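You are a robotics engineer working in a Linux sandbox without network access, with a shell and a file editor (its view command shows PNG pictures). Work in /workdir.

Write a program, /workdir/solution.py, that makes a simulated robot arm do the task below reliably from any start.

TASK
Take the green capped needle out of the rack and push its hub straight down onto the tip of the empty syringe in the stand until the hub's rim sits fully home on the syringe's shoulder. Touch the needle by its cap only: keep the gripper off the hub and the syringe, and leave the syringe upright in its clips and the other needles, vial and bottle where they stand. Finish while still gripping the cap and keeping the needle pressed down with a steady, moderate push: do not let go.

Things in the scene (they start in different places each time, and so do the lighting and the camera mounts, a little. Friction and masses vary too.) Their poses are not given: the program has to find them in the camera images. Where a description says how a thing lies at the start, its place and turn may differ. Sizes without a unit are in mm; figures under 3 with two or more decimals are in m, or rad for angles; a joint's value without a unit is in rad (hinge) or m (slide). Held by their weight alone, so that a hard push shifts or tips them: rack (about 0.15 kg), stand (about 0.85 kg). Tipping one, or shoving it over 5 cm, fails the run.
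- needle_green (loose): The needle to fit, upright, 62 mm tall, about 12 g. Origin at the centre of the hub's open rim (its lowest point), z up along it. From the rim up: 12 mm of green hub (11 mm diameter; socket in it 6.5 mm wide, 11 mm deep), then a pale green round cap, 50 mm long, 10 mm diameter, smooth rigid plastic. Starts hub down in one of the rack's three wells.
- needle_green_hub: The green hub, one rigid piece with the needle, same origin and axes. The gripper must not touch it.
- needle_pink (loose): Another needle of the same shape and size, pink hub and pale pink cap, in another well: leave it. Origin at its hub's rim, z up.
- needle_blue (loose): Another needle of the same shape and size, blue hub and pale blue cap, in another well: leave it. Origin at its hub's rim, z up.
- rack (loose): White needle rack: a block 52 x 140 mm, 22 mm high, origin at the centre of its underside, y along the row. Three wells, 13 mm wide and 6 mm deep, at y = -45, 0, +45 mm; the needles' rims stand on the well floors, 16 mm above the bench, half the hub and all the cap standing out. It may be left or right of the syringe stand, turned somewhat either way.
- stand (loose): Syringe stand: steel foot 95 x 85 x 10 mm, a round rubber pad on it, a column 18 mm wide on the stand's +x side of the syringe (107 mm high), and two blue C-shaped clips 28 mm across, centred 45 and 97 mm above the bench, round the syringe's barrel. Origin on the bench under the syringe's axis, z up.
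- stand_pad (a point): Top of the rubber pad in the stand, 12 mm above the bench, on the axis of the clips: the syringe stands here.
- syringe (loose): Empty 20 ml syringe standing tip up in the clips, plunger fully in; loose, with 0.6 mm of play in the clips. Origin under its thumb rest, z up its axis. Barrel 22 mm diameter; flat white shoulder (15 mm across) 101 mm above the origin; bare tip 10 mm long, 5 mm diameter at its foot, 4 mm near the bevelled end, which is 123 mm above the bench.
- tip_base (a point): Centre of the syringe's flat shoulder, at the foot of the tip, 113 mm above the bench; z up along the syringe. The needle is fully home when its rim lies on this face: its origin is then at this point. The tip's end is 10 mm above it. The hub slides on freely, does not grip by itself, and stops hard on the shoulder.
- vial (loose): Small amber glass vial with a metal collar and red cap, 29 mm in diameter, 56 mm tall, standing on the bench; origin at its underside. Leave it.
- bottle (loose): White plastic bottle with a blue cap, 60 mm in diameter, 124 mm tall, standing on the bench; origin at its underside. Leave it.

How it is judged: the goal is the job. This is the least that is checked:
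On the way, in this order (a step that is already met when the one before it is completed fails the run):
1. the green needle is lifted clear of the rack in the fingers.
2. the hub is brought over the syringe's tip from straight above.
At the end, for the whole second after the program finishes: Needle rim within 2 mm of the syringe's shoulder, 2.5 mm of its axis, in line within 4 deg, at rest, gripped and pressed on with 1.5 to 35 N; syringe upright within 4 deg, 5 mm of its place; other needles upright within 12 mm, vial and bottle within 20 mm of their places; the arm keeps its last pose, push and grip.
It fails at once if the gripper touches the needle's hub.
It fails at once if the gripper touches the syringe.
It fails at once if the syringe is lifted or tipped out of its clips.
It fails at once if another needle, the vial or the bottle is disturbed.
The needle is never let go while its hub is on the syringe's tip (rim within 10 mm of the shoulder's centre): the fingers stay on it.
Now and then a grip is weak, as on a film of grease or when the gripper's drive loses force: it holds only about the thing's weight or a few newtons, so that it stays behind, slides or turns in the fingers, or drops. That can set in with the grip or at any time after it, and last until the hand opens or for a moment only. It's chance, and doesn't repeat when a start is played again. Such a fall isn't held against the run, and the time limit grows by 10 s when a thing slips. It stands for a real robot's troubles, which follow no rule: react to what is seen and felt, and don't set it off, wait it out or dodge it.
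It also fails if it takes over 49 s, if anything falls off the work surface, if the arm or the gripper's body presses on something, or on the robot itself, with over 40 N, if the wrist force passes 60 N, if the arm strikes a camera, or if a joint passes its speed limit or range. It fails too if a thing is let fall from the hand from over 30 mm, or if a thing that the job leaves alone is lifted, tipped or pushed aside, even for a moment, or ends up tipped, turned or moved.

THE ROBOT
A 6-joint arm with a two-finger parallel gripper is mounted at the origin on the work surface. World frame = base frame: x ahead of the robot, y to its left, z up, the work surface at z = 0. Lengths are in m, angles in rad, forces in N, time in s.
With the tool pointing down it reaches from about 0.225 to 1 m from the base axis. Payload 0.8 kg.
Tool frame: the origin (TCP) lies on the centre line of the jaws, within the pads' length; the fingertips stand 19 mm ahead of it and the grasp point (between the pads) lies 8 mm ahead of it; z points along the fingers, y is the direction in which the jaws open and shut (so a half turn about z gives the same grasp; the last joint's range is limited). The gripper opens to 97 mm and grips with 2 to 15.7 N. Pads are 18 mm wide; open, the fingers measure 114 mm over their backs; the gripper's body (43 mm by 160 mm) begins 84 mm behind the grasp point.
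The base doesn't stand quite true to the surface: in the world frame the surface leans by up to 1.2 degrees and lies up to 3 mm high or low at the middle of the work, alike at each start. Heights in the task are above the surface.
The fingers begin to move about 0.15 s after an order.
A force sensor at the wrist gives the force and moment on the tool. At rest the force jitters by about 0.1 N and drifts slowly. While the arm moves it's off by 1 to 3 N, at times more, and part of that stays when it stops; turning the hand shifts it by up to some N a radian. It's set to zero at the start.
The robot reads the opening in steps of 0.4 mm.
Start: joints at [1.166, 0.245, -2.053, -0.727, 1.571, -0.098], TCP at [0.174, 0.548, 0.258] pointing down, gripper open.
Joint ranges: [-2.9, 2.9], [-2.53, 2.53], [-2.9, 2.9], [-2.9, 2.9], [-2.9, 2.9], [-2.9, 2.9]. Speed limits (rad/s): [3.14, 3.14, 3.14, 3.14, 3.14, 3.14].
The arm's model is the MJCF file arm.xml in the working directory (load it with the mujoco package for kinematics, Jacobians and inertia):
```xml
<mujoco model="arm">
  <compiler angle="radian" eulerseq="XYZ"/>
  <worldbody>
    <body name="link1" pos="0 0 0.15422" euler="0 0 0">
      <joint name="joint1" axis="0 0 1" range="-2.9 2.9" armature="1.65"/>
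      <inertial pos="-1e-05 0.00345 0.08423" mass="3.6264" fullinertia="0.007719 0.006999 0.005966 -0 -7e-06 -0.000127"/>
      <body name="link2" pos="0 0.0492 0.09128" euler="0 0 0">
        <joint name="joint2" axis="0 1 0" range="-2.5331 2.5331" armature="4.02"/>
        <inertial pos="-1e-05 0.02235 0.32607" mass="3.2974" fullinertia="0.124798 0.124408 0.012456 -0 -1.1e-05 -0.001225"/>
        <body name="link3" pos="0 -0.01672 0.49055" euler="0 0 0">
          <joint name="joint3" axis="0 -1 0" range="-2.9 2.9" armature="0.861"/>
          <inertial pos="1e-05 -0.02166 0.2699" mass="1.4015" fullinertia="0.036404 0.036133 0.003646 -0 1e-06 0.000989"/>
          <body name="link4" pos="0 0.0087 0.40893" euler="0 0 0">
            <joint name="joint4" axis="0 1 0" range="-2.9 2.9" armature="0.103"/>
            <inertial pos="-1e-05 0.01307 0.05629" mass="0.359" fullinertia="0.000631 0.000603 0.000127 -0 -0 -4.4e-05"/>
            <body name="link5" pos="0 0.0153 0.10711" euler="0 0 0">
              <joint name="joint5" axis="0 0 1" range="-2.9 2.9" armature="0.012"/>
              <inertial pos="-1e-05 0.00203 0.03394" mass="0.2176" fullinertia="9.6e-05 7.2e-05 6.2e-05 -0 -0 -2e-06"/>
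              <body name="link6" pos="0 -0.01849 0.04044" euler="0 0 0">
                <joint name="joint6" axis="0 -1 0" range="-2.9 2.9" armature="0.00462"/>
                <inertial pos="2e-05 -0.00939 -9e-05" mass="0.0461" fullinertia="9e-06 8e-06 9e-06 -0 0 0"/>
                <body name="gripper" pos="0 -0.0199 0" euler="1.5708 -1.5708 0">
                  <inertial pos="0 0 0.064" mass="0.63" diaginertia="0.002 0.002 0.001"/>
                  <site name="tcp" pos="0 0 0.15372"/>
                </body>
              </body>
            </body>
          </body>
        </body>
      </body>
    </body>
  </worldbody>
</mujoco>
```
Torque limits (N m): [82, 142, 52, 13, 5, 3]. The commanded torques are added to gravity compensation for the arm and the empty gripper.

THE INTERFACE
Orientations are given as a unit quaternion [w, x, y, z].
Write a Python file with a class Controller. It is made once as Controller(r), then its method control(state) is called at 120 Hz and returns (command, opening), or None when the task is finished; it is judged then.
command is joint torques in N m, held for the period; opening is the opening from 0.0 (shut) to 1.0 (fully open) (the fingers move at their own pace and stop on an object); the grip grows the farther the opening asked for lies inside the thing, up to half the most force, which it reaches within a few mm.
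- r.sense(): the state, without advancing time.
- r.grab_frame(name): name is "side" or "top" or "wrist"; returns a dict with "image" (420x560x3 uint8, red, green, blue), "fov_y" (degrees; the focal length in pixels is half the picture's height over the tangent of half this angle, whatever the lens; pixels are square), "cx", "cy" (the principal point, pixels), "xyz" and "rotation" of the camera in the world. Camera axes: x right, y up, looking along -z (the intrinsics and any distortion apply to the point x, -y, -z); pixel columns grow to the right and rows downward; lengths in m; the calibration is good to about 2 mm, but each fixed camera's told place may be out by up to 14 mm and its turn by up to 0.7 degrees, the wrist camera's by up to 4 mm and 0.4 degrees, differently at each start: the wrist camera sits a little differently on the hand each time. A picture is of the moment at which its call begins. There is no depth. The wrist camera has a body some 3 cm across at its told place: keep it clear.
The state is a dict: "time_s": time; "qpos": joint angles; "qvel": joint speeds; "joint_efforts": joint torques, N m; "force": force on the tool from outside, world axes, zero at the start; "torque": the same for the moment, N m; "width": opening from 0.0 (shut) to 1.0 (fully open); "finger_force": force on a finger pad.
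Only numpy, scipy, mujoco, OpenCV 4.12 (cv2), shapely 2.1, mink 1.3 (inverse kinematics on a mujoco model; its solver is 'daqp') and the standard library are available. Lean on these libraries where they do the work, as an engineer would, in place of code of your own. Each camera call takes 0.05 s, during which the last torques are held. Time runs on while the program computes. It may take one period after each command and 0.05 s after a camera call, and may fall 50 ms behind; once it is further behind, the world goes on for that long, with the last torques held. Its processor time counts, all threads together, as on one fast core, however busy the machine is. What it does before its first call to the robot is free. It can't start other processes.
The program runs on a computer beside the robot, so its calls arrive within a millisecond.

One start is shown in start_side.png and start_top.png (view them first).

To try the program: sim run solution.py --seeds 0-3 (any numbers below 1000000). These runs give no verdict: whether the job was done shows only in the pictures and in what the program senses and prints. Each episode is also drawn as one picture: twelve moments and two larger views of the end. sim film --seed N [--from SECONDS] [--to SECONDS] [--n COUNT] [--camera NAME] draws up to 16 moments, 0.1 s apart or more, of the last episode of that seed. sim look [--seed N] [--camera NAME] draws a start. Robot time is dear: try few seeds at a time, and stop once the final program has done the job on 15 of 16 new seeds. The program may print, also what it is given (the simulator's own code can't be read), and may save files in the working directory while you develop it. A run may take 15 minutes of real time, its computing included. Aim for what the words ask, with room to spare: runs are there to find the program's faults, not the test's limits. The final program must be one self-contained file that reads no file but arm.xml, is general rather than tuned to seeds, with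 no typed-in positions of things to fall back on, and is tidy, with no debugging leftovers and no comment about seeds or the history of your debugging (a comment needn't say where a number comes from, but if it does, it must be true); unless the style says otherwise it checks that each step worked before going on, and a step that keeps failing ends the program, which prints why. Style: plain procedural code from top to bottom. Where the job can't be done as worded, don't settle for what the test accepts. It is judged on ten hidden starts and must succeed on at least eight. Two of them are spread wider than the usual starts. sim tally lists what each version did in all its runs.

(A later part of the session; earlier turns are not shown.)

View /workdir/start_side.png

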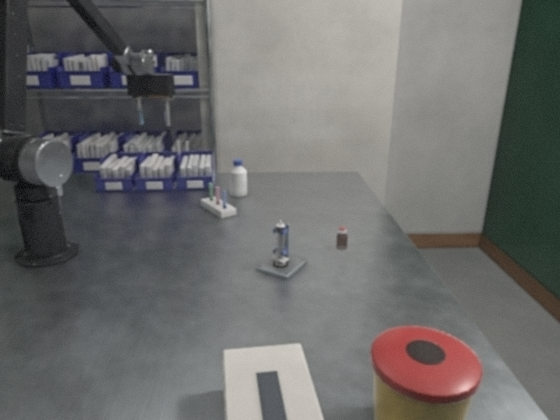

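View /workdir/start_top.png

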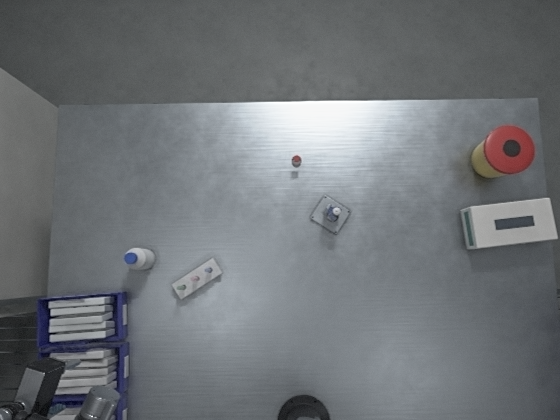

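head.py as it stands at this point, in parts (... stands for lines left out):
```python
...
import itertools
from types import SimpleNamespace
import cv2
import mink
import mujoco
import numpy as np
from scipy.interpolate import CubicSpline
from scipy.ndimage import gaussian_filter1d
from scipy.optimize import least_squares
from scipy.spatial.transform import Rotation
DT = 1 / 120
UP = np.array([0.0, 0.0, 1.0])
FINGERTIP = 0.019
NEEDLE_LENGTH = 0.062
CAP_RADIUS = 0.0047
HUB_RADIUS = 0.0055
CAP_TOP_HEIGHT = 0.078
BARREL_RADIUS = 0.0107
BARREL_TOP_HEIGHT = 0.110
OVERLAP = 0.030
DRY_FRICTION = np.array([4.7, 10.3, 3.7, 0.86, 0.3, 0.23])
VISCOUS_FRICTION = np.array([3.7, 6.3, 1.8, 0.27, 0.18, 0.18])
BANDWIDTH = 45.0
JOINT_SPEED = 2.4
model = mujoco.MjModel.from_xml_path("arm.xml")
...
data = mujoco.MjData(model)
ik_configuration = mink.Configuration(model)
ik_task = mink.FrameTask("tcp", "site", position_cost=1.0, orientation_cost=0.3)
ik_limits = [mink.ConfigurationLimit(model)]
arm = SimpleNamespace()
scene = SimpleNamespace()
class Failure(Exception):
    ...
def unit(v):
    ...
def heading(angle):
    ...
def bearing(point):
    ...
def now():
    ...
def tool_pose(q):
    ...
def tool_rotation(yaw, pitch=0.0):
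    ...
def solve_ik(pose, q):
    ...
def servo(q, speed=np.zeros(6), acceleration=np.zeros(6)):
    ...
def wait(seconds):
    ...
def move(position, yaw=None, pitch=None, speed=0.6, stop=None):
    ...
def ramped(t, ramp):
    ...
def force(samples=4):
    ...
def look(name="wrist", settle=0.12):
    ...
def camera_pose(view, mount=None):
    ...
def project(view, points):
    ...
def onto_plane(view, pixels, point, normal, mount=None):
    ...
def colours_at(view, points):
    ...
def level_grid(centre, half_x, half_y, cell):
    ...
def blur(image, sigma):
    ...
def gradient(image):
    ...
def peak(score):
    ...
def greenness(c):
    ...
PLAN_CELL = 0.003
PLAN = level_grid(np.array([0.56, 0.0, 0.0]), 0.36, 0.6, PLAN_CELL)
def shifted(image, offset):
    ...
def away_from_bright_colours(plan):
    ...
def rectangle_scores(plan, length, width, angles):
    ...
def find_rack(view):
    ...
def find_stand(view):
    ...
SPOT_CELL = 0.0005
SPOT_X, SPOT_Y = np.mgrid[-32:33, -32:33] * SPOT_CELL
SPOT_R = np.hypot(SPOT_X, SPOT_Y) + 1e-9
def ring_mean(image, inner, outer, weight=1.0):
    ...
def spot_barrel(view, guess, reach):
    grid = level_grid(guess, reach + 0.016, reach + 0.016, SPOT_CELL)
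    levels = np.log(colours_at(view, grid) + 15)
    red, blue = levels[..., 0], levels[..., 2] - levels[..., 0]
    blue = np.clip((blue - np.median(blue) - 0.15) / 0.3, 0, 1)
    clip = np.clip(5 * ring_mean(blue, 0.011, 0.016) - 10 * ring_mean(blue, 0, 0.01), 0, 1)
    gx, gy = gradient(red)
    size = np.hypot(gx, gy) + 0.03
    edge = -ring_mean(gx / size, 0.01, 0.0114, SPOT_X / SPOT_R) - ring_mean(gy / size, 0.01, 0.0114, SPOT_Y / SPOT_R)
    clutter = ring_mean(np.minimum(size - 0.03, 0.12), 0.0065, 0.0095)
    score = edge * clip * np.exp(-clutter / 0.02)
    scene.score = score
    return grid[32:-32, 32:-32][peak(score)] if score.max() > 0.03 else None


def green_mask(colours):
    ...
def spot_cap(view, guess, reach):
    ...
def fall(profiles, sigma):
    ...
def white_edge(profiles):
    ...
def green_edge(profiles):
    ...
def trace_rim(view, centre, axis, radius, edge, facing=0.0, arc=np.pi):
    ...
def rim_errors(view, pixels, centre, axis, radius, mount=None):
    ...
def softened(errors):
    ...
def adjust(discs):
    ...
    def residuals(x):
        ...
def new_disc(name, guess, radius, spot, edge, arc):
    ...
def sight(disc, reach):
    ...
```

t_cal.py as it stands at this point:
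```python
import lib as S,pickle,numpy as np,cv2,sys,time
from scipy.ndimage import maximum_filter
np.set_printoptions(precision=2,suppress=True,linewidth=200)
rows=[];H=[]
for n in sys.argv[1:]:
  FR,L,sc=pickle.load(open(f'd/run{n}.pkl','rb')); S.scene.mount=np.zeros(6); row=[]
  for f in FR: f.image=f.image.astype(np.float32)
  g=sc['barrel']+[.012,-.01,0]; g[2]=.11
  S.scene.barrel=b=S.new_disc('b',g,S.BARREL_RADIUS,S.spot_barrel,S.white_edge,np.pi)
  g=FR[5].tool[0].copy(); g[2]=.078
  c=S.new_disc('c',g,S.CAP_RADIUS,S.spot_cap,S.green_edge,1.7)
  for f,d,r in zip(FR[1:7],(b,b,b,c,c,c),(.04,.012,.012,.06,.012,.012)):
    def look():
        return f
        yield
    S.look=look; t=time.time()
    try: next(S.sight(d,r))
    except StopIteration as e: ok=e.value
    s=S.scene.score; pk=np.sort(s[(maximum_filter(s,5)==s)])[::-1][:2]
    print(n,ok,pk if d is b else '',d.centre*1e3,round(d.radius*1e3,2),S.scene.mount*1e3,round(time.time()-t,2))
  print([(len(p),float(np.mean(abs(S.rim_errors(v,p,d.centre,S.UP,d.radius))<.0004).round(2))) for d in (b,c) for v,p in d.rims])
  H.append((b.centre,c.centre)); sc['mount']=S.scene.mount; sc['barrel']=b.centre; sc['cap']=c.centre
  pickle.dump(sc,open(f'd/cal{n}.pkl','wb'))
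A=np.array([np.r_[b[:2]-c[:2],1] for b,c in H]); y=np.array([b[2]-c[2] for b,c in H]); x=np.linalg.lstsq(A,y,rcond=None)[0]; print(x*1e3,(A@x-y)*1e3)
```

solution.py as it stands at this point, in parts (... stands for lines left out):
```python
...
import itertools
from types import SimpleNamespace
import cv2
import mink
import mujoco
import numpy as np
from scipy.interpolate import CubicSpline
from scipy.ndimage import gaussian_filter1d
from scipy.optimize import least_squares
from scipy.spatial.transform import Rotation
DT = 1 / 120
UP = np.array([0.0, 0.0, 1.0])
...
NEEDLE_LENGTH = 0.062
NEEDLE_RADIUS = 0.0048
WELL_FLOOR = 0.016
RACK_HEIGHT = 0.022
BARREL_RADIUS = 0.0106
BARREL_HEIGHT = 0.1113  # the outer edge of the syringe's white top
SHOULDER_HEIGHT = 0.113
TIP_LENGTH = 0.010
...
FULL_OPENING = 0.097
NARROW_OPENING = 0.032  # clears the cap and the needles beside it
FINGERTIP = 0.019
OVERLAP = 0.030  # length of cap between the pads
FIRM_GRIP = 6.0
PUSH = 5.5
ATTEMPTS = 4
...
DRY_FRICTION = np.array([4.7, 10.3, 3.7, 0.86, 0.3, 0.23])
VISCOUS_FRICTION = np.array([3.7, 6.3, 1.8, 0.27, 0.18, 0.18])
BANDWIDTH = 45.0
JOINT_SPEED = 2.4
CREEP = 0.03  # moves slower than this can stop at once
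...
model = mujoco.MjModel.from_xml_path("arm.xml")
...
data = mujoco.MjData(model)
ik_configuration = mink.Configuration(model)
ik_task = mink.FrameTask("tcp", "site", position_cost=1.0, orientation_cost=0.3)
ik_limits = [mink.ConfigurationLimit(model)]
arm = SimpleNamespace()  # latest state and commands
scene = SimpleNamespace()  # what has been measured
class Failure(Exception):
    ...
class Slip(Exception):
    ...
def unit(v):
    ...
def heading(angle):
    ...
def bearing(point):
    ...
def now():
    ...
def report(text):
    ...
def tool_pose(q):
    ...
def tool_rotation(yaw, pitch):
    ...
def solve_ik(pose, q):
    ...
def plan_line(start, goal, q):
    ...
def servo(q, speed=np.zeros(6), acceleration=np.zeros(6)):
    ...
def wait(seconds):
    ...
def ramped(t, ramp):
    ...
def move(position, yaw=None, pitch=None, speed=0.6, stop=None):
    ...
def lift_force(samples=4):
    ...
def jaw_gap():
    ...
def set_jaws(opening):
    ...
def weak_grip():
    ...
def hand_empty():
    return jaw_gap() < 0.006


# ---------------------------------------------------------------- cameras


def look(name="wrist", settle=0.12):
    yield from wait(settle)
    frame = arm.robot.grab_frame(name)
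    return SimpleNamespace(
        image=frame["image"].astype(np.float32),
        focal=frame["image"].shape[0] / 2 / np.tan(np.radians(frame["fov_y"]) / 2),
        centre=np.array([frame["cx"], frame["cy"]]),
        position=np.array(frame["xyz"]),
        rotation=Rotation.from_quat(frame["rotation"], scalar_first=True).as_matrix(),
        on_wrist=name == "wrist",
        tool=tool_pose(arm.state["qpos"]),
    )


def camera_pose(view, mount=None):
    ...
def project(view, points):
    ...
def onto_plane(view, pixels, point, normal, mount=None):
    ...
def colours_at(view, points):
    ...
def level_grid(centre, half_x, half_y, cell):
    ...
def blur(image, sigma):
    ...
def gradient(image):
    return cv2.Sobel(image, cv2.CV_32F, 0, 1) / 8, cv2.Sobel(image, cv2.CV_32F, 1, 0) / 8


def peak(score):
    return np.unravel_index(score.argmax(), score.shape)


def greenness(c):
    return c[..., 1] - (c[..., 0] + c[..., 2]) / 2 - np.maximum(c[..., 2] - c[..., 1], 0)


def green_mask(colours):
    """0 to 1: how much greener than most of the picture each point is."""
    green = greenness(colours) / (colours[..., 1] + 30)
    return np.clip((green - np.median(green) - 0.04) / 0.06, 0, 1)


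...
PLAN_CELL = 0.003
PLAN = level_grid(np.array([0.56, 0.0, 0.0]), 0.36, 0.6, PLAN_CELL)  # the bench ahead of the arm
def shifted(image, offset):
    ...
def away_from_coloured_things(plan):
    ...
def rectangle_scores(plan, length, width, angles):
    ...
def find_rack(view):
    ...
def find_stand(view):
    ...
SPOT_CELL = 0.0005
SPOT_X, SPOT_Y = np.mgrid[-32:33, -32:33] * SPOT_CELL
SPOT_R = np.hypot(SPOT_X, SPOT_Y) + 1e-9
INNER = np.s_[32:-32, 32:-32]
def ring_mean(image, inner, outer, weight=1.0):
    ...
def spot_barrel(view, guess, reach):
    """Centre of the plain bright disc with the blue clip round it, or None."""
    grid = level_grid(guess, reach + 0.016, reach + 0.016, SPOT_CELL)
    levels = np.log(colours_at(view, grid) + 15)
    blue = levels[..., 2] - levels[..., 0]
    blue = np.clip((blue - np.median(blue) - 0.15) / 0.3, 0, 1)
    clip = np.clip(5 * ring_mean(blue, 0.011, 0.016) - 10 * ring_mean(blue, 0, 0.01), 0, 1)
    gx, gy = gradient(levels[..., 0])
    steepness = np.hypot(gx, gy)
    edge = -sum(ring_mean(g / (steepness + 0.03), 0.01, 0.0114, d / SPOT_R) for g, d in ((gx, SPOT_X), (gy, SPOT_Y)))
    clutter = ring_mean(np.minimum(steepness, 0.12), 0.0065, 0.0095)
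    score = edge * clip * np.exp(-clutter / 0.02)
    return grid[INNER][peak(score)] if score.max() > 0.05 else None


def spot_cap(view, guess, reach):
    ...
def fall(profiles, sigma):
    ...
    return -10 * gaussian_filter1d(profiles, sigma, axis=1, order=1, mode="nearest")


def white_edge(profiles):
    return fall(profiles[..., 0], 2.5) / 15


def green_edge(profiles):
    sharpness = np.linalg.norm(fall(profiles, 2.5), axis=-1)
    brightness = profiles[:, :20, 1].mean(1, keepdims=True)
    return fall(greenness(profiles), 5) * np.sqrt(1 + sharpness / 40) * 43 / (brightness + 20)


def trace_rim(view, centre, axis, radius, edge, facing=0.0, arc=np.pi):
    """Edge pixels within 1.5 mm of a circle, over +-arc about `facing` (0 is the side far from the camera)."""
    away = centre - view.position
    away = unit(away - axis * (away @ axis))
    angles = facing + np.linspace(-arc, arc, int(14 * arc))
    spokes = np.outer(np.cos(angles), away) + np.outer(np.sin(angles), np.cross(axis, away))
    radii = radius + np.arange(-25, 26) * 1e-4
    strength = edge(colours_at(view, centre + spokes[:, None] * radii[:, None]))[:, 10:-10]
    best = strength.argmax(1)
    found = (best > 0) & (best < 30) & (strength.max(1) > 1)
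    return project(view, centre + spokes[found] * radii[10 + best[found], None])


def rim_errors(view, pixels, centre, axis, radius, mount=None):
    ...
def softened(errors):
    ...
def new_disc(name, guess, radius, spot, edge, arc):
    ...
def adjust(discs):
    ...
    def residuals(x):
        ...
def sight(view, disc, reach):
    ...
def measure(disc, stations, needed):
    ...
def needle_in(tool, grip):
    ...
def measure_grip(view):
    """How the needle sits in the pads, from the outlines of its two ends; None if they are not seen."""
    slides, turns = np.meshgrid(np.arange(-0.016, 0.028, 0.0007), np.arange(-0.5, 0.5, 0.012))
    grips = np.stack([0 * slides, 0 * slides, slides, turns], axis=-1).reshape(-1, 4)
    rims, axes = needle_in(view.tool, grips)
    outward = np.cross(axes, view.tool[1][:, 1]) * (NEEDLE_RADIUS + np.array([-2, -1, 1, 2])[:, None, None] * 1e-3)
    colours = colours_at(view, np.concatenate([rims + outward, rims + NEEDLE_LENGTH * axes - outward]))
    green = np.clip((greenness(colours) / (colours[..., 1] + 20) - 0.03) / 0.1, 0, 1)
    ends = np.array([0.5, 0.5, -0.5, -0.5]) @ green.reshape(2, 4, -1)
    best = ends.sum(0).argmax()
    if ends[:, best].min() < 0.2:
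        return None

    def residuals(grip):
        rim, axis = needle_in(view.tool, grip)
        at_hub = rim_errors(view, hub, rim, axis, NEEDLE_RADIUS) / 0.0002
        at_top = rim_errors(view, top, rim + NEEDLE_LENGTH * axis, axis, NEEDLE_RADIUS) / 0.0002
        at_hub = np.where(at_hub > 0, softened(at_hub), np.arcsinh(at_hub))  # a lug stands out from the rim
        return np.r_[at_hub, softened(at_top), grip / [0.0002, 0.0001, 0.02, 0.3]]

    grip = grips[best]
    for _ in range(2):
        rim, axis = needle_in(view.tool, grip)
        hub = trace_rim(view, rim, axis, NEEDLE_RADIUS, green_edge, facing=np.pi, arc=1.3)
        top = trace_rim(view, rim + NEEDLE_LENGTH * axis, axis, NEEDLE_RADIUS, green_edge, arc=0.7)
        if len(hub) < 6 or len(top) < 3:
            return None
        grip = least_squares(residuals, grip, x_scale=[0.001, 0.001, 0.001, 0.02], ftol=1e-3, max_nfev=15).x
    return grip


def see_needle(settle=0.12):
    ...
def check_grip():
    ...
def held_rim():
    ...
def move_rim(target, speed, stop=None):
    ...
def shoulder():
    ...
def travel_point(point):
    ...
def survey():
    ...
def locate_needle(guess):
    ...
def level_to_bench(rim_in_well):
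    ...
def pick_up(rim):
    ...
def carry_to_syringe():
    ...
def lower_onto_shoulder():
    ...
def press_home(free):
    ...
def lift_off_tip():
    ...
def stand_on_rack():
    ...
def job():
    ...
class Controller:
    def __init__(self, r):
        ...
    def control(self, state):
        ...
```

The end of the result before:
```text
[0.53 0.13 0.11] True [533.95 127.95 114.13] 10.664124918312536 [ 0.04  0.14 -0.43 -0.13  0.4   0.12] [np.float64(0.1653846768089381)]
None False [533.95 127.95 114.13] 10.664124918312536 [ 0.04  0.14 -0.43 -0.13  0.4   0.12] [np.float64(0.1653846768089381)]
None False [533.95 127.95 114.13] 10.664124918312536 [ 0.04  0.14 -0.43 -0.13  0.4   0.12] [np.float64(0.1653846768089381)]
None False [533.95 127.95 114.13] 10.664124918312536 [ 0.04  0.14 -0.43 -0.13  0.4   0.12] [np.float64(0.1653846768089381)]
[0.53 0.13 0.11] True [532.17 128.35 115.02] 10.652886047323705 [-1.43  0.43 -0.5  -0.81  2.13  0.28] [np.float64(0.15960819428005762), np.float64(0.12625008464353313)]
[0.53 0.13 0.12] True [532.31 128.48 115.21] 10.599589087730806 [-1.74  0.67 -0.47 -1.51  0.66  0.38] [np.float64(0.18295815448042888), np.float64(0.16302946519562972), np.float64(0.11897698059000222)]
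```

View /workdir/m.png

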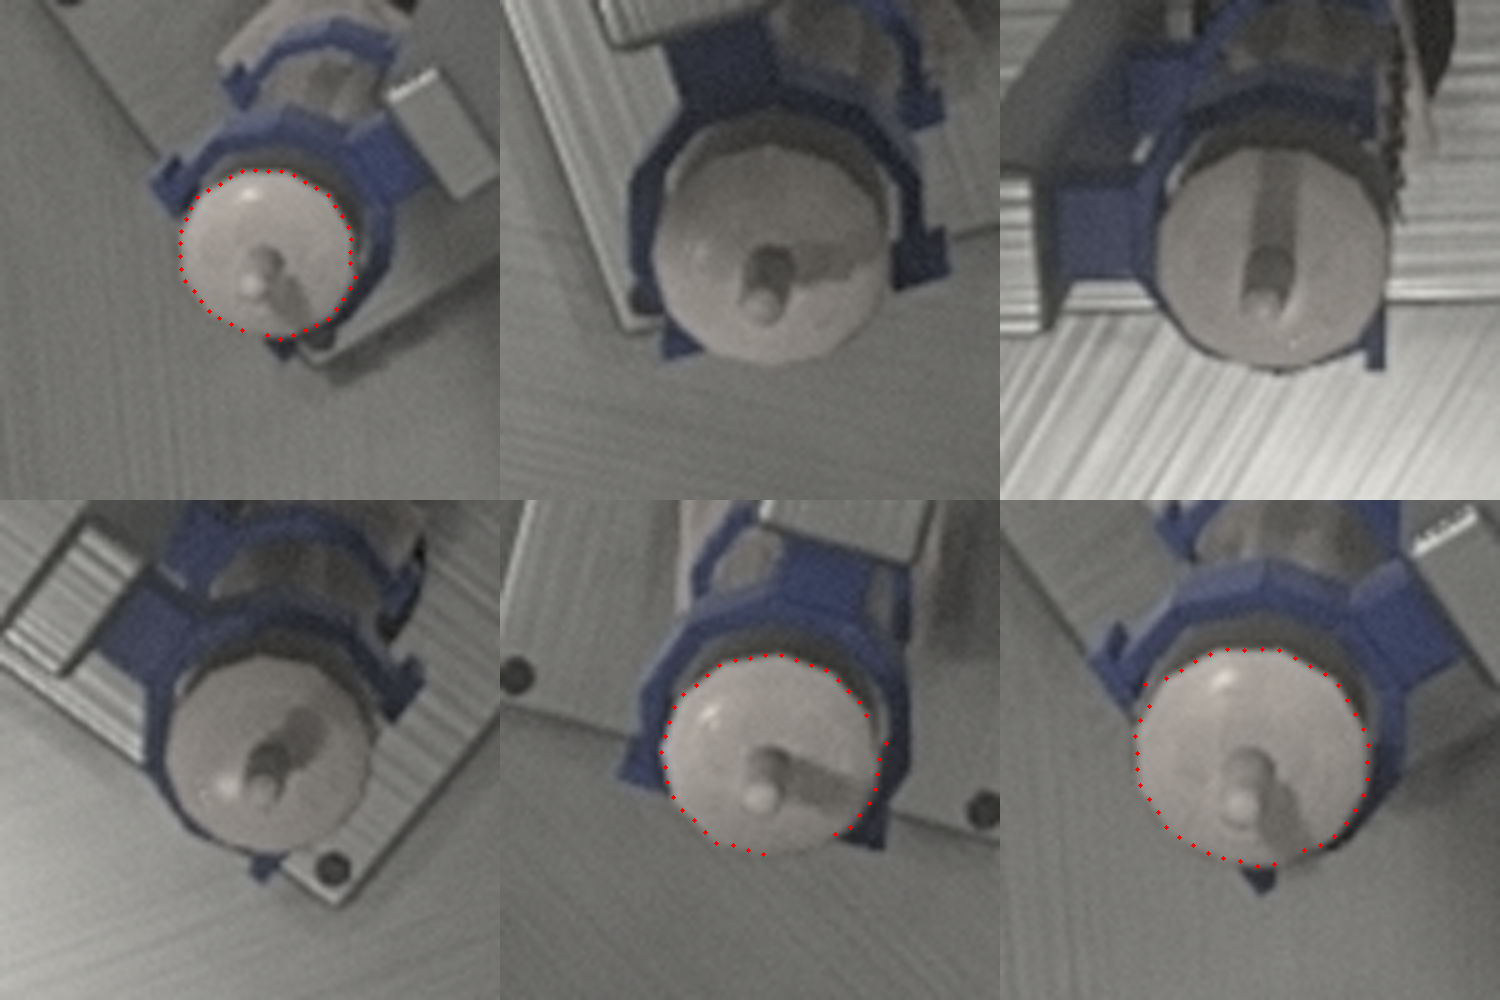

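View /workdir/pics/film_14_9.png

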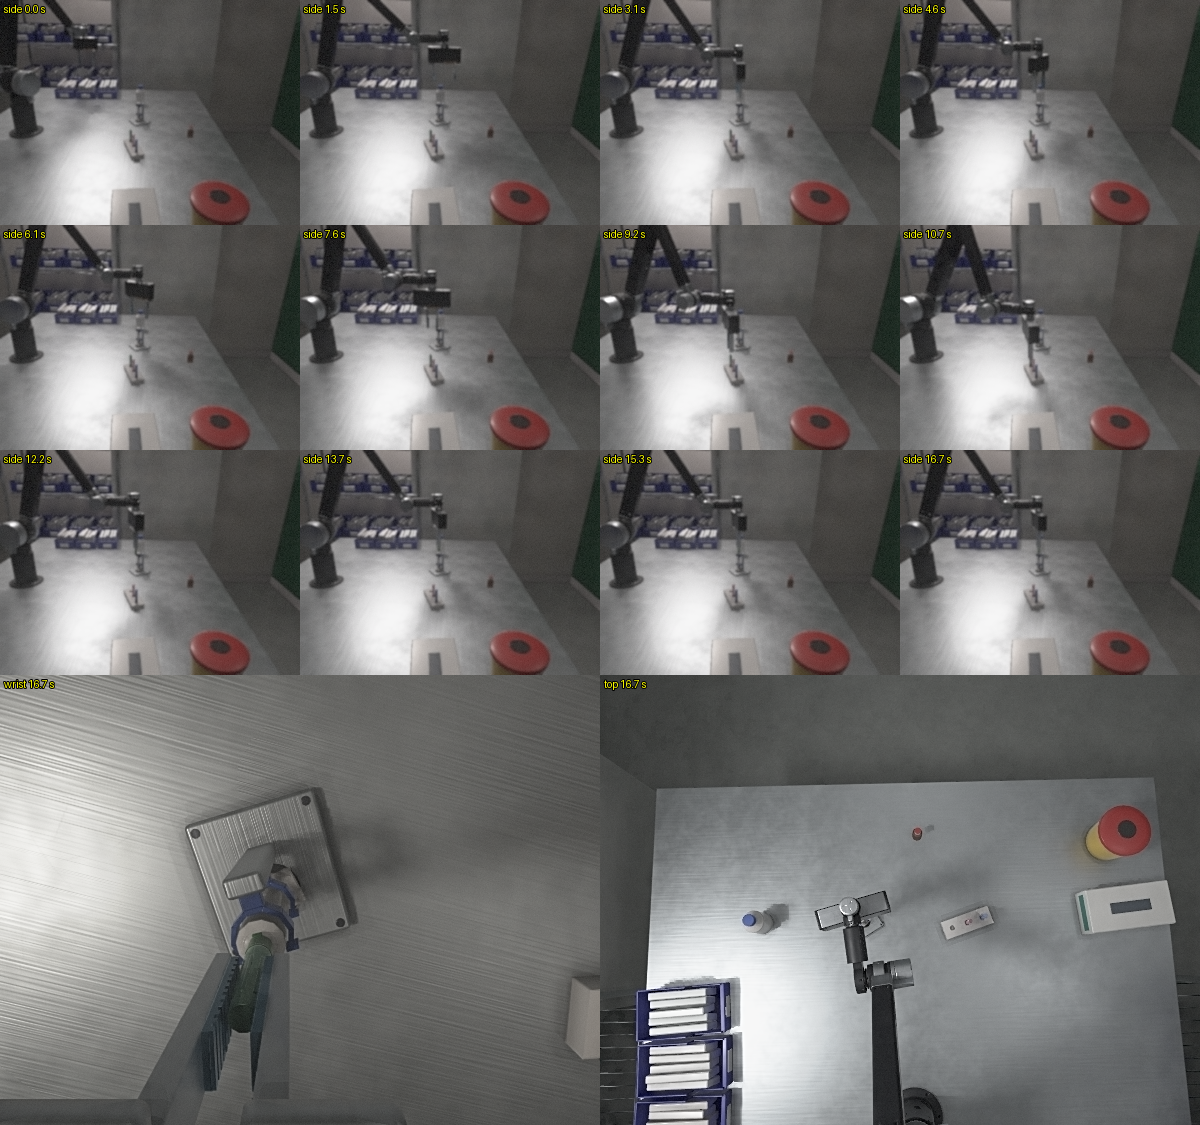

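```bash
cd /workdir; python - <<'E'
s=open('solution.py').read()
s=s.replace("blue = np.clip((blue - np.median(blue) - 0.15) / 0.3, 0, 1)","blue = np.clip((blur(blue, 1) - np.median(blue) - 0.06) / 0.12, 0, 1)")
s=s.replace("if score.max() > 0.05 else None","if score.max() > 0.03 else None")
s=s.replace("return fall(profiles[..., 0], 2.5) / 15","return fall(profiles[..., 0], 2.5) * 10 / (profiles[:, :10, 0].mean(1, keepdims=True) + 20)")
s=s.replace("return np.clip((green - np.median(green) - 0.04) / 0.06, 0, 1)","return np.clip((green - np.median(green) - 0.025) / 0.05, 0, 1)")
open('solution.py','w').write(s)
E
cat > t_cal.py <<'E'
import solution as S,pickle,numpy as np,cv2,sys,time
from scipy.ndimage import maximum_filter
np.set_printoptions(precision=2,suppress=True,linewidth=220)
pk=S.peak; last=[0]
def peak(s): last[0]=s; return pk(s)
S.peak=peak; rng=np.random.default_rng(0)
for n in sys.argv[1:]:
 FR,L,sc=pickle.load(open(f'd/run{n}.pkl','rb')); ref=None
 if int(n)<5: sc=pickle.load(open(f'd/cal{n}.pkl','rb'))
 for f in FR: f.raw=f.image.astype(np.float32)
 for sat,gain,tint in((1,1,0),(.6,.7,0),(.8,1,.04)):
  for f in FR:
    m=f.raw.mean(2,keepdims=True); f.image=np.float32((m+(f.raw-m)*sat)*gain*[1-tint/2,1+tint,1-tint/2]+rng.normal(0,1.5*(gain<1),f.raw.shape))
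  S.scene.mount=np.zeros(6); S.scene.up=S.UP
  g=sc['barrel']+[.012,-.01,0]; g[2]=.111
  S.scene.barrel=b=S.new_disc('b',g,S.BARREL_RADIUS,S.spot_barrel,S.white_edge,np.pi)
  k=7 if n=='10' else 4
  g=FR[k+1].tool[0].copy(); g[2]=.078
  c=S.new_disc('c',g,S.NEEDLE_RADIUS,S.spot_cap,S.green_edge,1.7); o=[]
  for i,f in enumerate(FR[1:k+2]):
    d=b if i<k-1 else c
    last[0]=np.zeros((9,9)); ok=S.sight(f,d,.012 if d.rims else .055); s=last[0]; p=np.sort(s[(maximum_filter(s,5)==s)])[::-1]
    o.append('%d %.2f/%.2f'%(ok,p[0],p[1] if len(p)>1 else 0))
  G=[S.measure_grip(f) for f in FR[k+2+(int(n)<5):] if f.on_wrist]
  x=np.r_[b.centre,c.centre]*1e3; ref=x if ref is None else ref
  print(n,' | '.join(o),x-ref,[None if g is None else round(float(S.needle_in((np.zeros(3),np.eye(3)),g)[0][0]*1e3),1) for g in G])
E
OPENBLAS_NUM_THREADS=1 python t_cal.py 0 1 2 3 4 5 6 7 8 9 10
```

```text
0 1 0.29/0.05 | 1 0.24/0.03 | 1 0.25/0.01 | 1 0.98/0.46 | 1 0.99/0.50 [0. 0. 0. 0. 0. 0.] [-1.6, -0.9, -1.0, -1.0, -1.0, -0.7, -0.5]
0 1 0.29/0.03 | 1 0.24/0.03 | 1 0.26/0.01 | 1 0.87/0.19 | 1 0.83/0.20 [-0.01  0.04 -0.24 -0.05  0.02 -0.15] [-2.7, None, -1.2, -0.7, -1.6, -1.0, -14.6]
0 1 0.29/0.04 | 1 0.24/0.03 | 1 0.25/0.01 | 1 0.98/0.32 | 1 0.99/0.28 [ 0.    0.02 -0.35 -0.08  0.19 -0.84] [None, -1.4, None, -1.8, -1.9, -1.5, -1.2]
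1 1 0.31/0.06 | 1 0.24/0.01 | 1 0.31/0.01 | 1 0.91/0.30 | 1 0.99/0.45 [0. 0. 0. 0. 0. 0.] [0.4, 0.1, 0.2, -0.0, -0.4]
1 1 0.30/0.03 | 1 0.23/0.01 | 1 0.30/0.01 | 1 0.77/0.11 | 1 0.75/0.15 [-0.   -0.02  1.14  0.    0.11  0.34] [-0.4, -7.8, -5.3, -0.3, -6.2]
1 1 0.31/0.05 | 1 0.24/0.01 | 1 0.30/0.01 | 1 0.94/0.11 | 1 0.97/0.25 [-0.   -0.02  0.19 -0.17  0.17  0.34] [0.8, None, None, -0.3, -0.2]
2 1 0.32/0.07 | 1 0.25/0.02 | 1 0.24/0.02 | 1 0.71/0.27 | 1 0.99/0.45 [0. 0. 0. 0. 0. 0.] [0.5, 0.3, 0.3, 0.2, -0.3]
2 1 0.31/0.05 | 1 0.24/0.03 | 1 0.24/0.02 | 1 0.90/0.12 | 1 0.90/0.21 [ 0.01 -0.05  0.5  -0.01 -0.08  0.4 ] [-0.0, 0.1, 0.3, -0.0, -0.6]
2 1 0.32/0.06 | 1 0.25/0.02 | 1 0.24/0.02 | 1 0.83/0.27 | 1 0.99/0.38 [ 0.   -0.1   0.69  0.18  0.04  1.44] [0.1, -0.0, -0.1, -0.4, -0.8]
3 1 0.28/0.03 | 1 0.30/0.01 | 1 0.18/0.01 | 1 0.98/0.48 | 1 0.99/0.48 [0. 0. 0. 0. 0. 0.] [-0.1, -0.3, -0.3, -0.2, -0.6]
3 1 0.28/0.03 | 1 0.29/0.01 | 1 0.16/0.01 | 0 0.84/0.19 | 1 0.77/0.29 [ 0.01 -0.09  2.52 -2.38  0.75 -3.86] [-0.5, -0.3, -0.9, -4.4, -5.3]
3 1 0.29/0.03 | 1 0.30/0.01 | 1 0.18/0.01 | 1 0.97/0.27 | 1 0.98/0.39 [-0.01 -0.03  0.36  0.04  0.14  0.55] [0.3, 0.4, 0.4, 0.1, 0.2]
4 1 0.29/0.04 | 1 0.31/0.01 | 1 0.19/0.01 | 0 0.55/0.31 | 1 0.83/0.31 [0. 0. 0. 0. 0. 0.] [-0.8, -0.7, -0.6, -0.9, -1.6]
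4 1 0.29/0.03 | 1 0.31/0.01 | 1 0.18/0.00 | 0 0.88/0.21 | 1 0.90/0.25 [ 0.    0.01 -0.59  1.74 -1.28  3.85] [-6.5, None, -4.4, -10.6, -2.7]
4 1 0.30/0.04 | 1 0.31/0.01 | 1 0.19/0.02 | 1 0.92/0.39 | 1 0.98/0.34 [ 0.06  0.07 -1.36  1.1  -0.69  1.88] [-1.1, None, None, None, None]
5 1 0.32/0.06 | 1 0.32/0.02 | 1 0.31/0.01 | 1 0.99/0.42 | 1 0.99/0.46 [0. 0. 0. 0. 0. 0.] [0.0, -0.0, -0.2]
5 1 0.32/0.04 | 1 0.31/0.05 | 1 0.31/0.01 | 1 0.86/0.12 | 1 0.89/0.25 [-0.02  0.08 -1.17 -0.05  0.22 -0.71] [0.4, 0.0, 0.0]
5 1 0.32/0.06 | 1 0.32/0.05 | 1 0.31/0.01 | 1 0.98/0.24 | 1 0.99/0.43 [ 0.01 -0.02  0.27  0.12 -0.08  0.69] [-0.0, -0.2, -0.5]
6 1 0.34/0.08 | 1 0.29/0.01 | 1 0.16/0.03 | 1 0.63/0.24 | 1 0.94/0.35 [0. 0. 0. 0. 0. 0.] [0.0, None, -0.3]
6 1 0.33/0.07 | 1 0.27/0.03 | 1 0.16/0.02 | 0 0.90/0.12 | 1 0.93/0.34 [-0.02  0.01 -1.32  2.27 -0.84  4.82] [-0.1, -10.2, -4.1]
6 1 0.34/0.08 | 1 0.29/0.03 | 1 0.16/0.03 | 1 0.89/0.18 | 1 0.99/0.31 [-0.04  0.01 -0.48  0.05 -0.04  0.72] [-0.6, None, -1.3]
7 1 0.32/0.04 | 1 0.19/0.03 | 1 0.29/0.04 | 1 0.91/0.29 | 1 0.97/0.44 [0. 0. 0. 0. 0. 0.] [0.2, 0.2, 0.2]
7 1 0.31/0.04 | 1 0.19/0.03 | 1 0.27/0.03 | 1 0.92/0.26 | 0 0.90/0.18 [-0.08 -0.12  2.83 -0.34  2.64 -5.29] [-0.0, -3.7, -0.1]
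7 1 0.32/0.04 | 1 0.19/0.03 | 1 0.29/0.03 | 1 0.94/0.33 | 1 0.98/0.35 [ 0.    0.01 -0.12 -0.13  0.05 -0.35] [1.2, -0.6, -1.2]
8 1 0.18/0.04 | 1 0.27/0.02 | 1 0.23/0.02 | 1 0.79/0.25 | 1 0.99/0.43 [0. 0. 0. 0. 0. 0.] [0.4, 0.4, 0.4]
8 1 0.17/0.02 | 1 0.27/0.02 | 1 0.23/0.02 | 1 0.89/0.22 | 1 0.90/0.18 [ 0.01  0.05 -0.82  0.25 -0.1   0.3 ] [-6.9, 0.5, -10.9]
8 1 0.18/0.03 | 1 0.27/0.02 | 1 0.23/0.02 | 1 0.93/0.39 | 1 0.99/0.29 [-0.01 -0.02  0.44 -0.16 -0.15  0.13] [-0.8, None, -0.9]
9 1 0.25/0.05 | 1 0.17/0.00 | 1 0.32/0.01 | 1 0.96/0.53 | 1 0.99/0.45 [0. 0. 0. 0. 0. 0.] [-0.3, -0.2, -0.3]
9 1 0.25/0.02 | 1 0.17/0.00 | 1 0.32/0.01 | 0 0.88/0.27 | 1 0.89/0.22 [-0.04 -0.06  2.11 -1.84  0.4  -3.09] [-8.0, -8.6, -0.6]
9 1 0.25/0.05 | 1 0.17/0.00 | 1 0.32/0.01 | 1 0.97/0.37 | 1 0.99/0.25 [-0.01 -0.01  0.15 -0.17  0.1  -0.02] [-1.0, -0.3, -0.5]
10 1 0.30/0.04 | 1 0.23/0.02 | 1 0.21/0.02 | 1 0.24/0.02 | 1 0.28/0.03 | 1 0.28/0.02 | 1 0.99/0.50 | 1 0.99/0.25 [0. 0. 0. 0. 0. 0.] [-0.0, 0.1, 0.6]
10 1 0.28/0.03 | 1 0.05/0.01 | 1 0.09/0.00 | 1 0.11/0.01 | 1 0.26/0.02 | 1 0.27/0.01 | 1 0.76/0.24 | 0 0.00/0.00 [-0.02  0.   -0.49  0.14  1.18  3.5 ] [None, -0.3, None]
10 1 0.30/0.04 | 1 0.17/0.02 | 1 0.19/0.02 | 1 0.23/0.02 | 1 0.27/0.02 | 1 0.28/0.01 | 1 0.97/0.33 | 1 0.83/0.13 [ 0.   -0.    0.24 -0.19  0.12 -0.19] [1.6, 1.1, None]
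```

```bash
cd /workdir; cat > t_g.py <<'E'
import solution as S,pickle,numpy as np,cv2,sys
cols=[]
for n in (0,1,4,5,6,7,8,9,10):
  FR,L,sc=pickle.load(open(f'd/run{n}.pkl','rb')); col=[]
  for f in ((FR[-3],FR[-2]) if n>4 else (FR[8],FR[9])):
    a=f.image.astype(np.float32); med=np.median(a.reshape(-1,3),0); a=a*med.mean()/med
    c=a[235:365,195:270]; g=(c[...,1]-np.maximum(c[...,0],c[...,2]))/(c[...,1]+20)
    for im in (c[...,::-1]*1.3,np.dstack([g*1000+50]*3)): col.append(cv2.resize(im.clip(0,255).astype(np.uint8),None,fx=3,fy=3,interpolation=cv2.INTER_NEAREST))
  cols.append(np.vstack(col))
cv2.imwrite('m.png',np.hstack(cols))
E
python t_g.py
```

View /workdir/m.png

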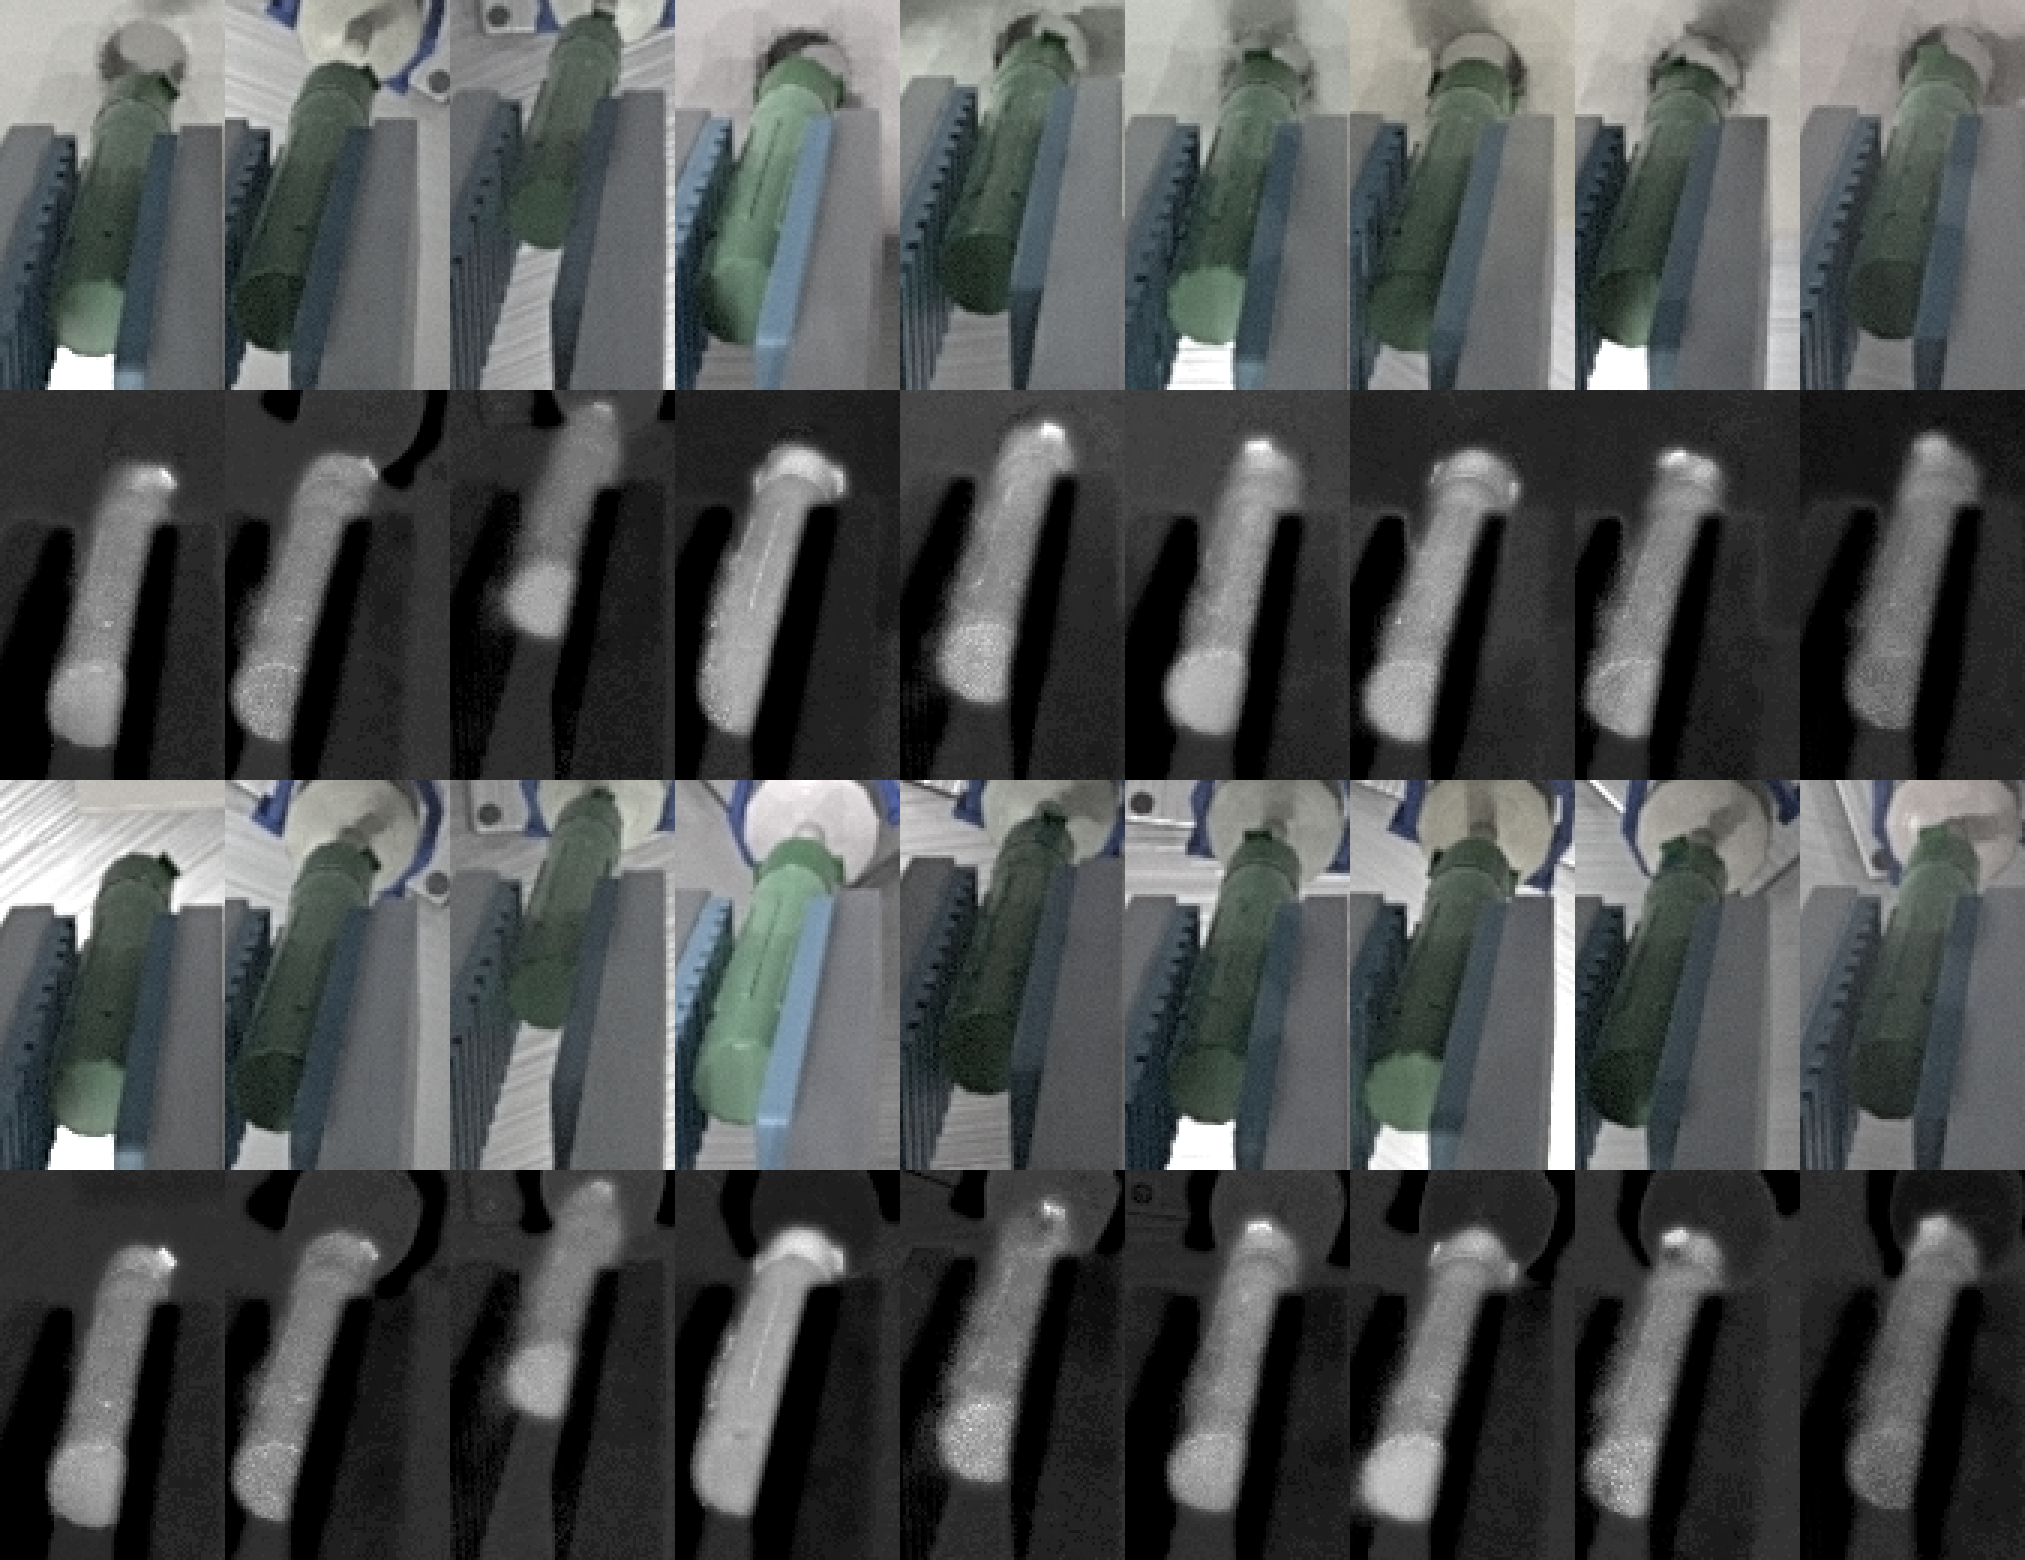

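```bash
cd /workdir; python - <<'E'
s=open('solution.py').read()
def rep(a,b):
    global s
    assert a in s,a
    s=s.replace(a,b)
rep('image=frame["image"].astype(np.float32),','image=white_balanced(frame["image"]),')
rep('def look(name','''def white_balanced(image):
    """Scaled so that the bench, which fills most of every picture, is grey."""
    typical = np.median(image[::8, ::8], axis=(0, 1)) + 1
    return image * np.float32(typical.mean() / typical)


def look(name''')
a=s.index('def greenness'); b=s.index('# ------',a)
s=s[:a]+'''def greenness(colours):
    return np.maximum(colours[..., 1] - np.maximum(colours[..., 0], colours[..., 2]), -2)


def green_mask(colours):
    """0 to 1: how green each point is, next to the greenest patch among them."""
    green = greenness(colours) / (colours[..., 1] + 20)
    full = np.clip(np.sort(green, axis=None)[-200], 0.045, 0.12)
    return np.clip(2 * green / full - 0.4, 0, 1)


'''+s[b:]
a=s.index('def green_edge'); b=s.index('def trace_rim')
s=s[:a]+'''def green_edge(profiles):
    """Colour is blurred in the pictures, so it only picks the edge; its place comes from the sharp step."""
    brightness = profiles[:, :20, 1].mean(1, keepdims=True) + 20
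    sharpness = np.linalg.norm(fall(profiles, 2.5), axis=-1) / brightness
    return 300 * fall(greenness(profiles), 7) / brightness * (0.1 + sharpness)


'''+s[b:]
a=s.index('    outward = np.cross(axes'); b=s.index('    best = ends.sum')
s=s[:a]+'''    sideways = view.tool[1][:, 1]
    front = np.cross(axes, sideways)
    probes = [
        end + (NEEDLE_RADIUS + step) * (np.cos(angle) * outward + np.sin(angle) * sideways)
        for end, outward in ((rims, front), (rims + NEEDLE_LENGTH * axes, -front))
        for step in (-0.002, -0.001, 0.001, 0.002)
        for angle in (-0.5, 0.0, 0.5)
    ]
    green = green_mask(colours_at(view, np.array(probes)))
    ends = np.array([0.5, 0.5, -0.5, -0.5]) @ green.reshape(2, 4, 3, -1).mean(2)
'''+s[b:]
open('solution.py','w').write(s)
E
sed -i 's/f.raw.shape))$/f.raw.shape)); f.image=S.white_balanced(f.image)/' t_cal.py
OPENBLAS_NUM_THREADS=1 python t_cal.py 0 1 2 3 4 5 6 7 8 9 10
```

```text
0 1 0.29/0.05 | 1 0.24/0.03 | 1 0.25/0.01 | 1 0.99/0.49 | 1 0.99/0.50 [0. 0. 0. 0. 0. 0.] [-1.2, -0.7, -1.0, -0.9, -0.8, -0.6, -0.4]
0 1 0.29/0.03 | 1 0.24/0.03 | 1 0.26/0.01 | 1 0.95/0.33 | 1 0.97/0.39 [-0.01  0.04 -0.41 -0.01 -0.04 -0.06] [-4.5, -7.7, -0.9, -1.0, -1.0, None, -0.5]
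0 1 0.29/0.04 | 1 0.24/0.03 | 1 0.25/0.01 | 1 0.99/0.48 | 1 0.99/0.49 [0. 0. 0. 0. 0. 0.] [-1.2, -0.8, -1.0, -0.9, -0.8, -0.6, -0.4]
1 1 0.31/0.06 | 1 0.24/0.01 | 1 0.31/0.01 | 1 0.97/0.36 | 1 0.99/0.45 [0. 0. 0. 0. 0. 0.] [0.5, 0.2, 0.3, 0.2, -0.3]
1 1 0.30/0.03 | 1 0.23/0.01 | 1 0.30/0.01 | 1 0.89/0.22 | 1 0.94/0.34 [ 0.   -0.01  0.67  0.06 -0.04  0.71] [-1.4, 0.2, -1.7, 0.0, -5.1]
1 1 0.31/0.05 | 1 0.24/0.01 | 1 0.30/0.01 | 1 0.97/0.35 | 1 0.99/0.45 [-0.    0.    0.   -0.    0.   -0.01] [0.5, 0.2, 0.3, 0.2, -0.3]
2 1 0.32/0.07 | 1 0.25/0.02 | 1 0.24/0.02 | 1 0.85/0.34 | 1 0.98/0.37 [0. 0. 0. 0. 0. 0.] [0.7, 0.3, 0.4, 0.3, -0.3]
2 1 0.31/0.05 | 1 0.25/0.03 | 1 0.24/0.02 | 1 0.83/0.20 | 1 0.92/0.37 [ 0.01 -0.04  0.29  0.05 -0.09  0.42] [0.6, 0.2, 0.3, 0.2, -2.4]
2 1 0.32/0.06 | 1 0.25/0.02 | 1 0.24/0.02 | 1 0.88/0.37 | 1 0.98/0.42 [ 0.   -0.01  0.11 -0.07 -0.08 -0.06] [0.6, 0.3, 0.4, 0.2, -0.3]
3 1 0.28/0.03 | 1 0.30/0.01 | 1 0.18/0.01 | 1 0.97/0.49 | 1 0.99/0.46 [0. 0. 0. 0. 0. 0.] [-0.1, -0.3, -0.2, -0.2, -0.6]
3 1 0.29/0.03 | 1 0.29/0.01 | 1 0.16/0.01 | 1 0.91/0.35 | 1 0.89/0.37 [ 0.   -0.03  0.54 -0.03  0.    0.28] [-0.3, -0.3, -3.8, -0.1, -3.8]
3 1 0.28/0.03 | 1 0.30/0.01 | 1 0.18/0.01 | 1 0.97/0.49 | 1 0.99/0.46 [0. 0. 0. 0. 0. 0.] [-0.0, -0.3, -0.2, -0.2, -0.6]
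4 1 0.29/0.04 | 1 0.31/0.01 | 1 0.19/0.01 | 1 0.96/0.42 | 1 0.98/0.47 [0. 0. 0. 0. 0. 0.] [-0.5, -0.4, -0.3, -0.7, -1.4]
4 1 0.28/0.03 | 1 0.31/0.01 | 1 0.18/0.00 | 1 0.91/0.29 | 1 0.92/0.30 [-0.    0.    0.09  0.06 -0.04  0.11] [-1.3, 0.0, -0.5, -1.3, -1.3]
4 1 0.29/0.04 | 1 0.31/0.01 | 1 0.19/0.02 | 1 0.97/0.43 | 1 0.98/0.40 [ 0.01  0.    0.08  0.01  0.02 -0.02] [-0.6, -0.4, -0.3, -0.7, -1.4]
5 1 0.33/0.06 | 1 0.32/0.02 | 1 0.31/0.01 | 1 0.99/0.47 | 1 0.98/0.42 [0. 0. 0. 0. 0. 0.] [0.2, 0.1, -0.1]
5 1 0.32/0.04 | 1 0.31/0.05 | 1 0.31/0.01 | 1 0.95/0.27 | 1 0.93/0.36 [-0.01  0.    0.06 -0.04  0.05 -0.06] [0.1, 0.1, -0.0]
5 1 0.32/0.06 | 1 0.32/0.05 | 1 0.31/0.01 | 1 0.99/0.47 | 1 0.98/0.43 [ 0.   -0.    0.06 -0.    0.01  0.01] [0.1, 0.1, -0.1]
6 1 0.34/0.08 | 1 0.29/0.01 | 1 0.16/0.03 | 1 0.95/0.33 | 1 0.98/0.43 [0. 0. 0. 0. 0. 0.] [-0.1, None, -0.6]
6 1 0.33/0.07 | 1 0.27/0.03 | 1 0.16/0.02 | 1 0.85/0.20 | 1 0.91/0.30 [-0.02 -0.02 -0.22  0.05 -0.09  0.27] [-0.1, 0.5, -4.0]
6 1 0.34/0.08 | 1 0.29/0.03 | 1 0.16/0.03 | 1 0.95/0.25 | 1 0.98/0.43 [-0.04  0.01 -0.19 -0.01 -0.    0.08] [-0.0, None, -0.5]
7 1 0.32/0.04 | 1 0.19/0.03 | 1 0.29/0.04 | 1 0.96/0.39 | 1 0.98/0.46 [0. 0. 0. 0. 0. 0.] [0.4, 0.4, 0.6]
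7 1 0.31/0.04 | 1 0.18/0.03 | 1 0.28/0.03 | 1 0.90/0.30 | 1 0.95/0.33 [-0.02 -0.02  0.27 -0.07 -0.    0.16] [0.4, None, 0.2]
7 1 0.32/0.04 | 1 0.19/0.03 | 1 0.29/0.03 | 1 0.97/0.38 | 1 0.98/0.44 [-0.01 -0.01  0.25 -0.03  0.01  0.14] [0.4, 0.4, 0.7]
8 1 0.18/0.04 | 1 0.27/0.02 | 1 0.23/0.02 | 1 0.98/0.46 | 1 0.99/0.43 [0. 0. 0. 0. 0. 0.] [0.4, 0.4, 0.4]
8 1 0.17/0.02 | 1 0.27/0.02 | 1 0.23/0.02 | 1 0.96/0.33 | 1 0.97/0.34 [ 0.    0.03 -0.37 -0.01  0.   -0.27] [0.4, 0.5, 0.6]
8 1 0.18/0.03 | 1 0.27/0.02 | 1 0.23/0.02 | 1 0.98/0.41 | 1 0.99/0.36 [ 0.    0.01 -0.16  0.04 -0.   -0.08] [0.4, 0.5, 0.4]
9 1 0.25/0.05 | 1 0.17/0.00 | 1 0.32/0.01 | 1 0.99/0.49 | 1 0.99/0.39 [0. 0. 0. 0. 0. 0.] [-0.3, -0.3, -0.3]
9 1 0.25/0.02 | 1 0.17/0.00 | 1 0.32/0.01 | 1 0.93/0.36 | 1 0.96/0.33 [ 0.01 -0.02  0.21  0.09 -0.03  0.32] [-0.2, -0.3, -0.3]
9 1 0.25/0.05 | 1 0.17/0.00 | 1 0.32/0.01 | 1 0.99/0.46 | 1 0.99/0.34 [-0.01 -0.    0.08  0.01  0.01  0.06] [-0.3, -0.3, -0.3]
10 1 0.30/0.04 | 1 0.23/0.02 | 1 0.21/0.02 | 1 0.24/0.02 | 1 0.28/0.03 | 1 0.28/0.02 | 1 0.99/0.51 | 1 0.99/0.43 [0. 0. 0. 0. 0. 0.] [-0.1, 0.1, 0.7]
10 1 0.27/0.03 | 1 0.05/0.01 | 1 0.09/0.00 | 1 0.11/0.01 | 1 0.26/0.02 | 1 0.27/0.01 | 1 0.95/0.43 | 1 0.86/0.30 [-0.02  0.   -0.12 -0.19 -0.03 -0.41] [0.1, 0.2, 0.7]
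10 1 0.30/0.04 | 1 0.16/0.02 | 1 0.18/0.02 | 1 0.23/0.02 | 1 0.27/0.02 | 1 0.28/0.01 | 1 0.99/0.50 | 1 0.99/0.43 [ 0.   -0.01 -0.04  0.01 -0.   -0.03] [-0.1, None, 0.7]
```

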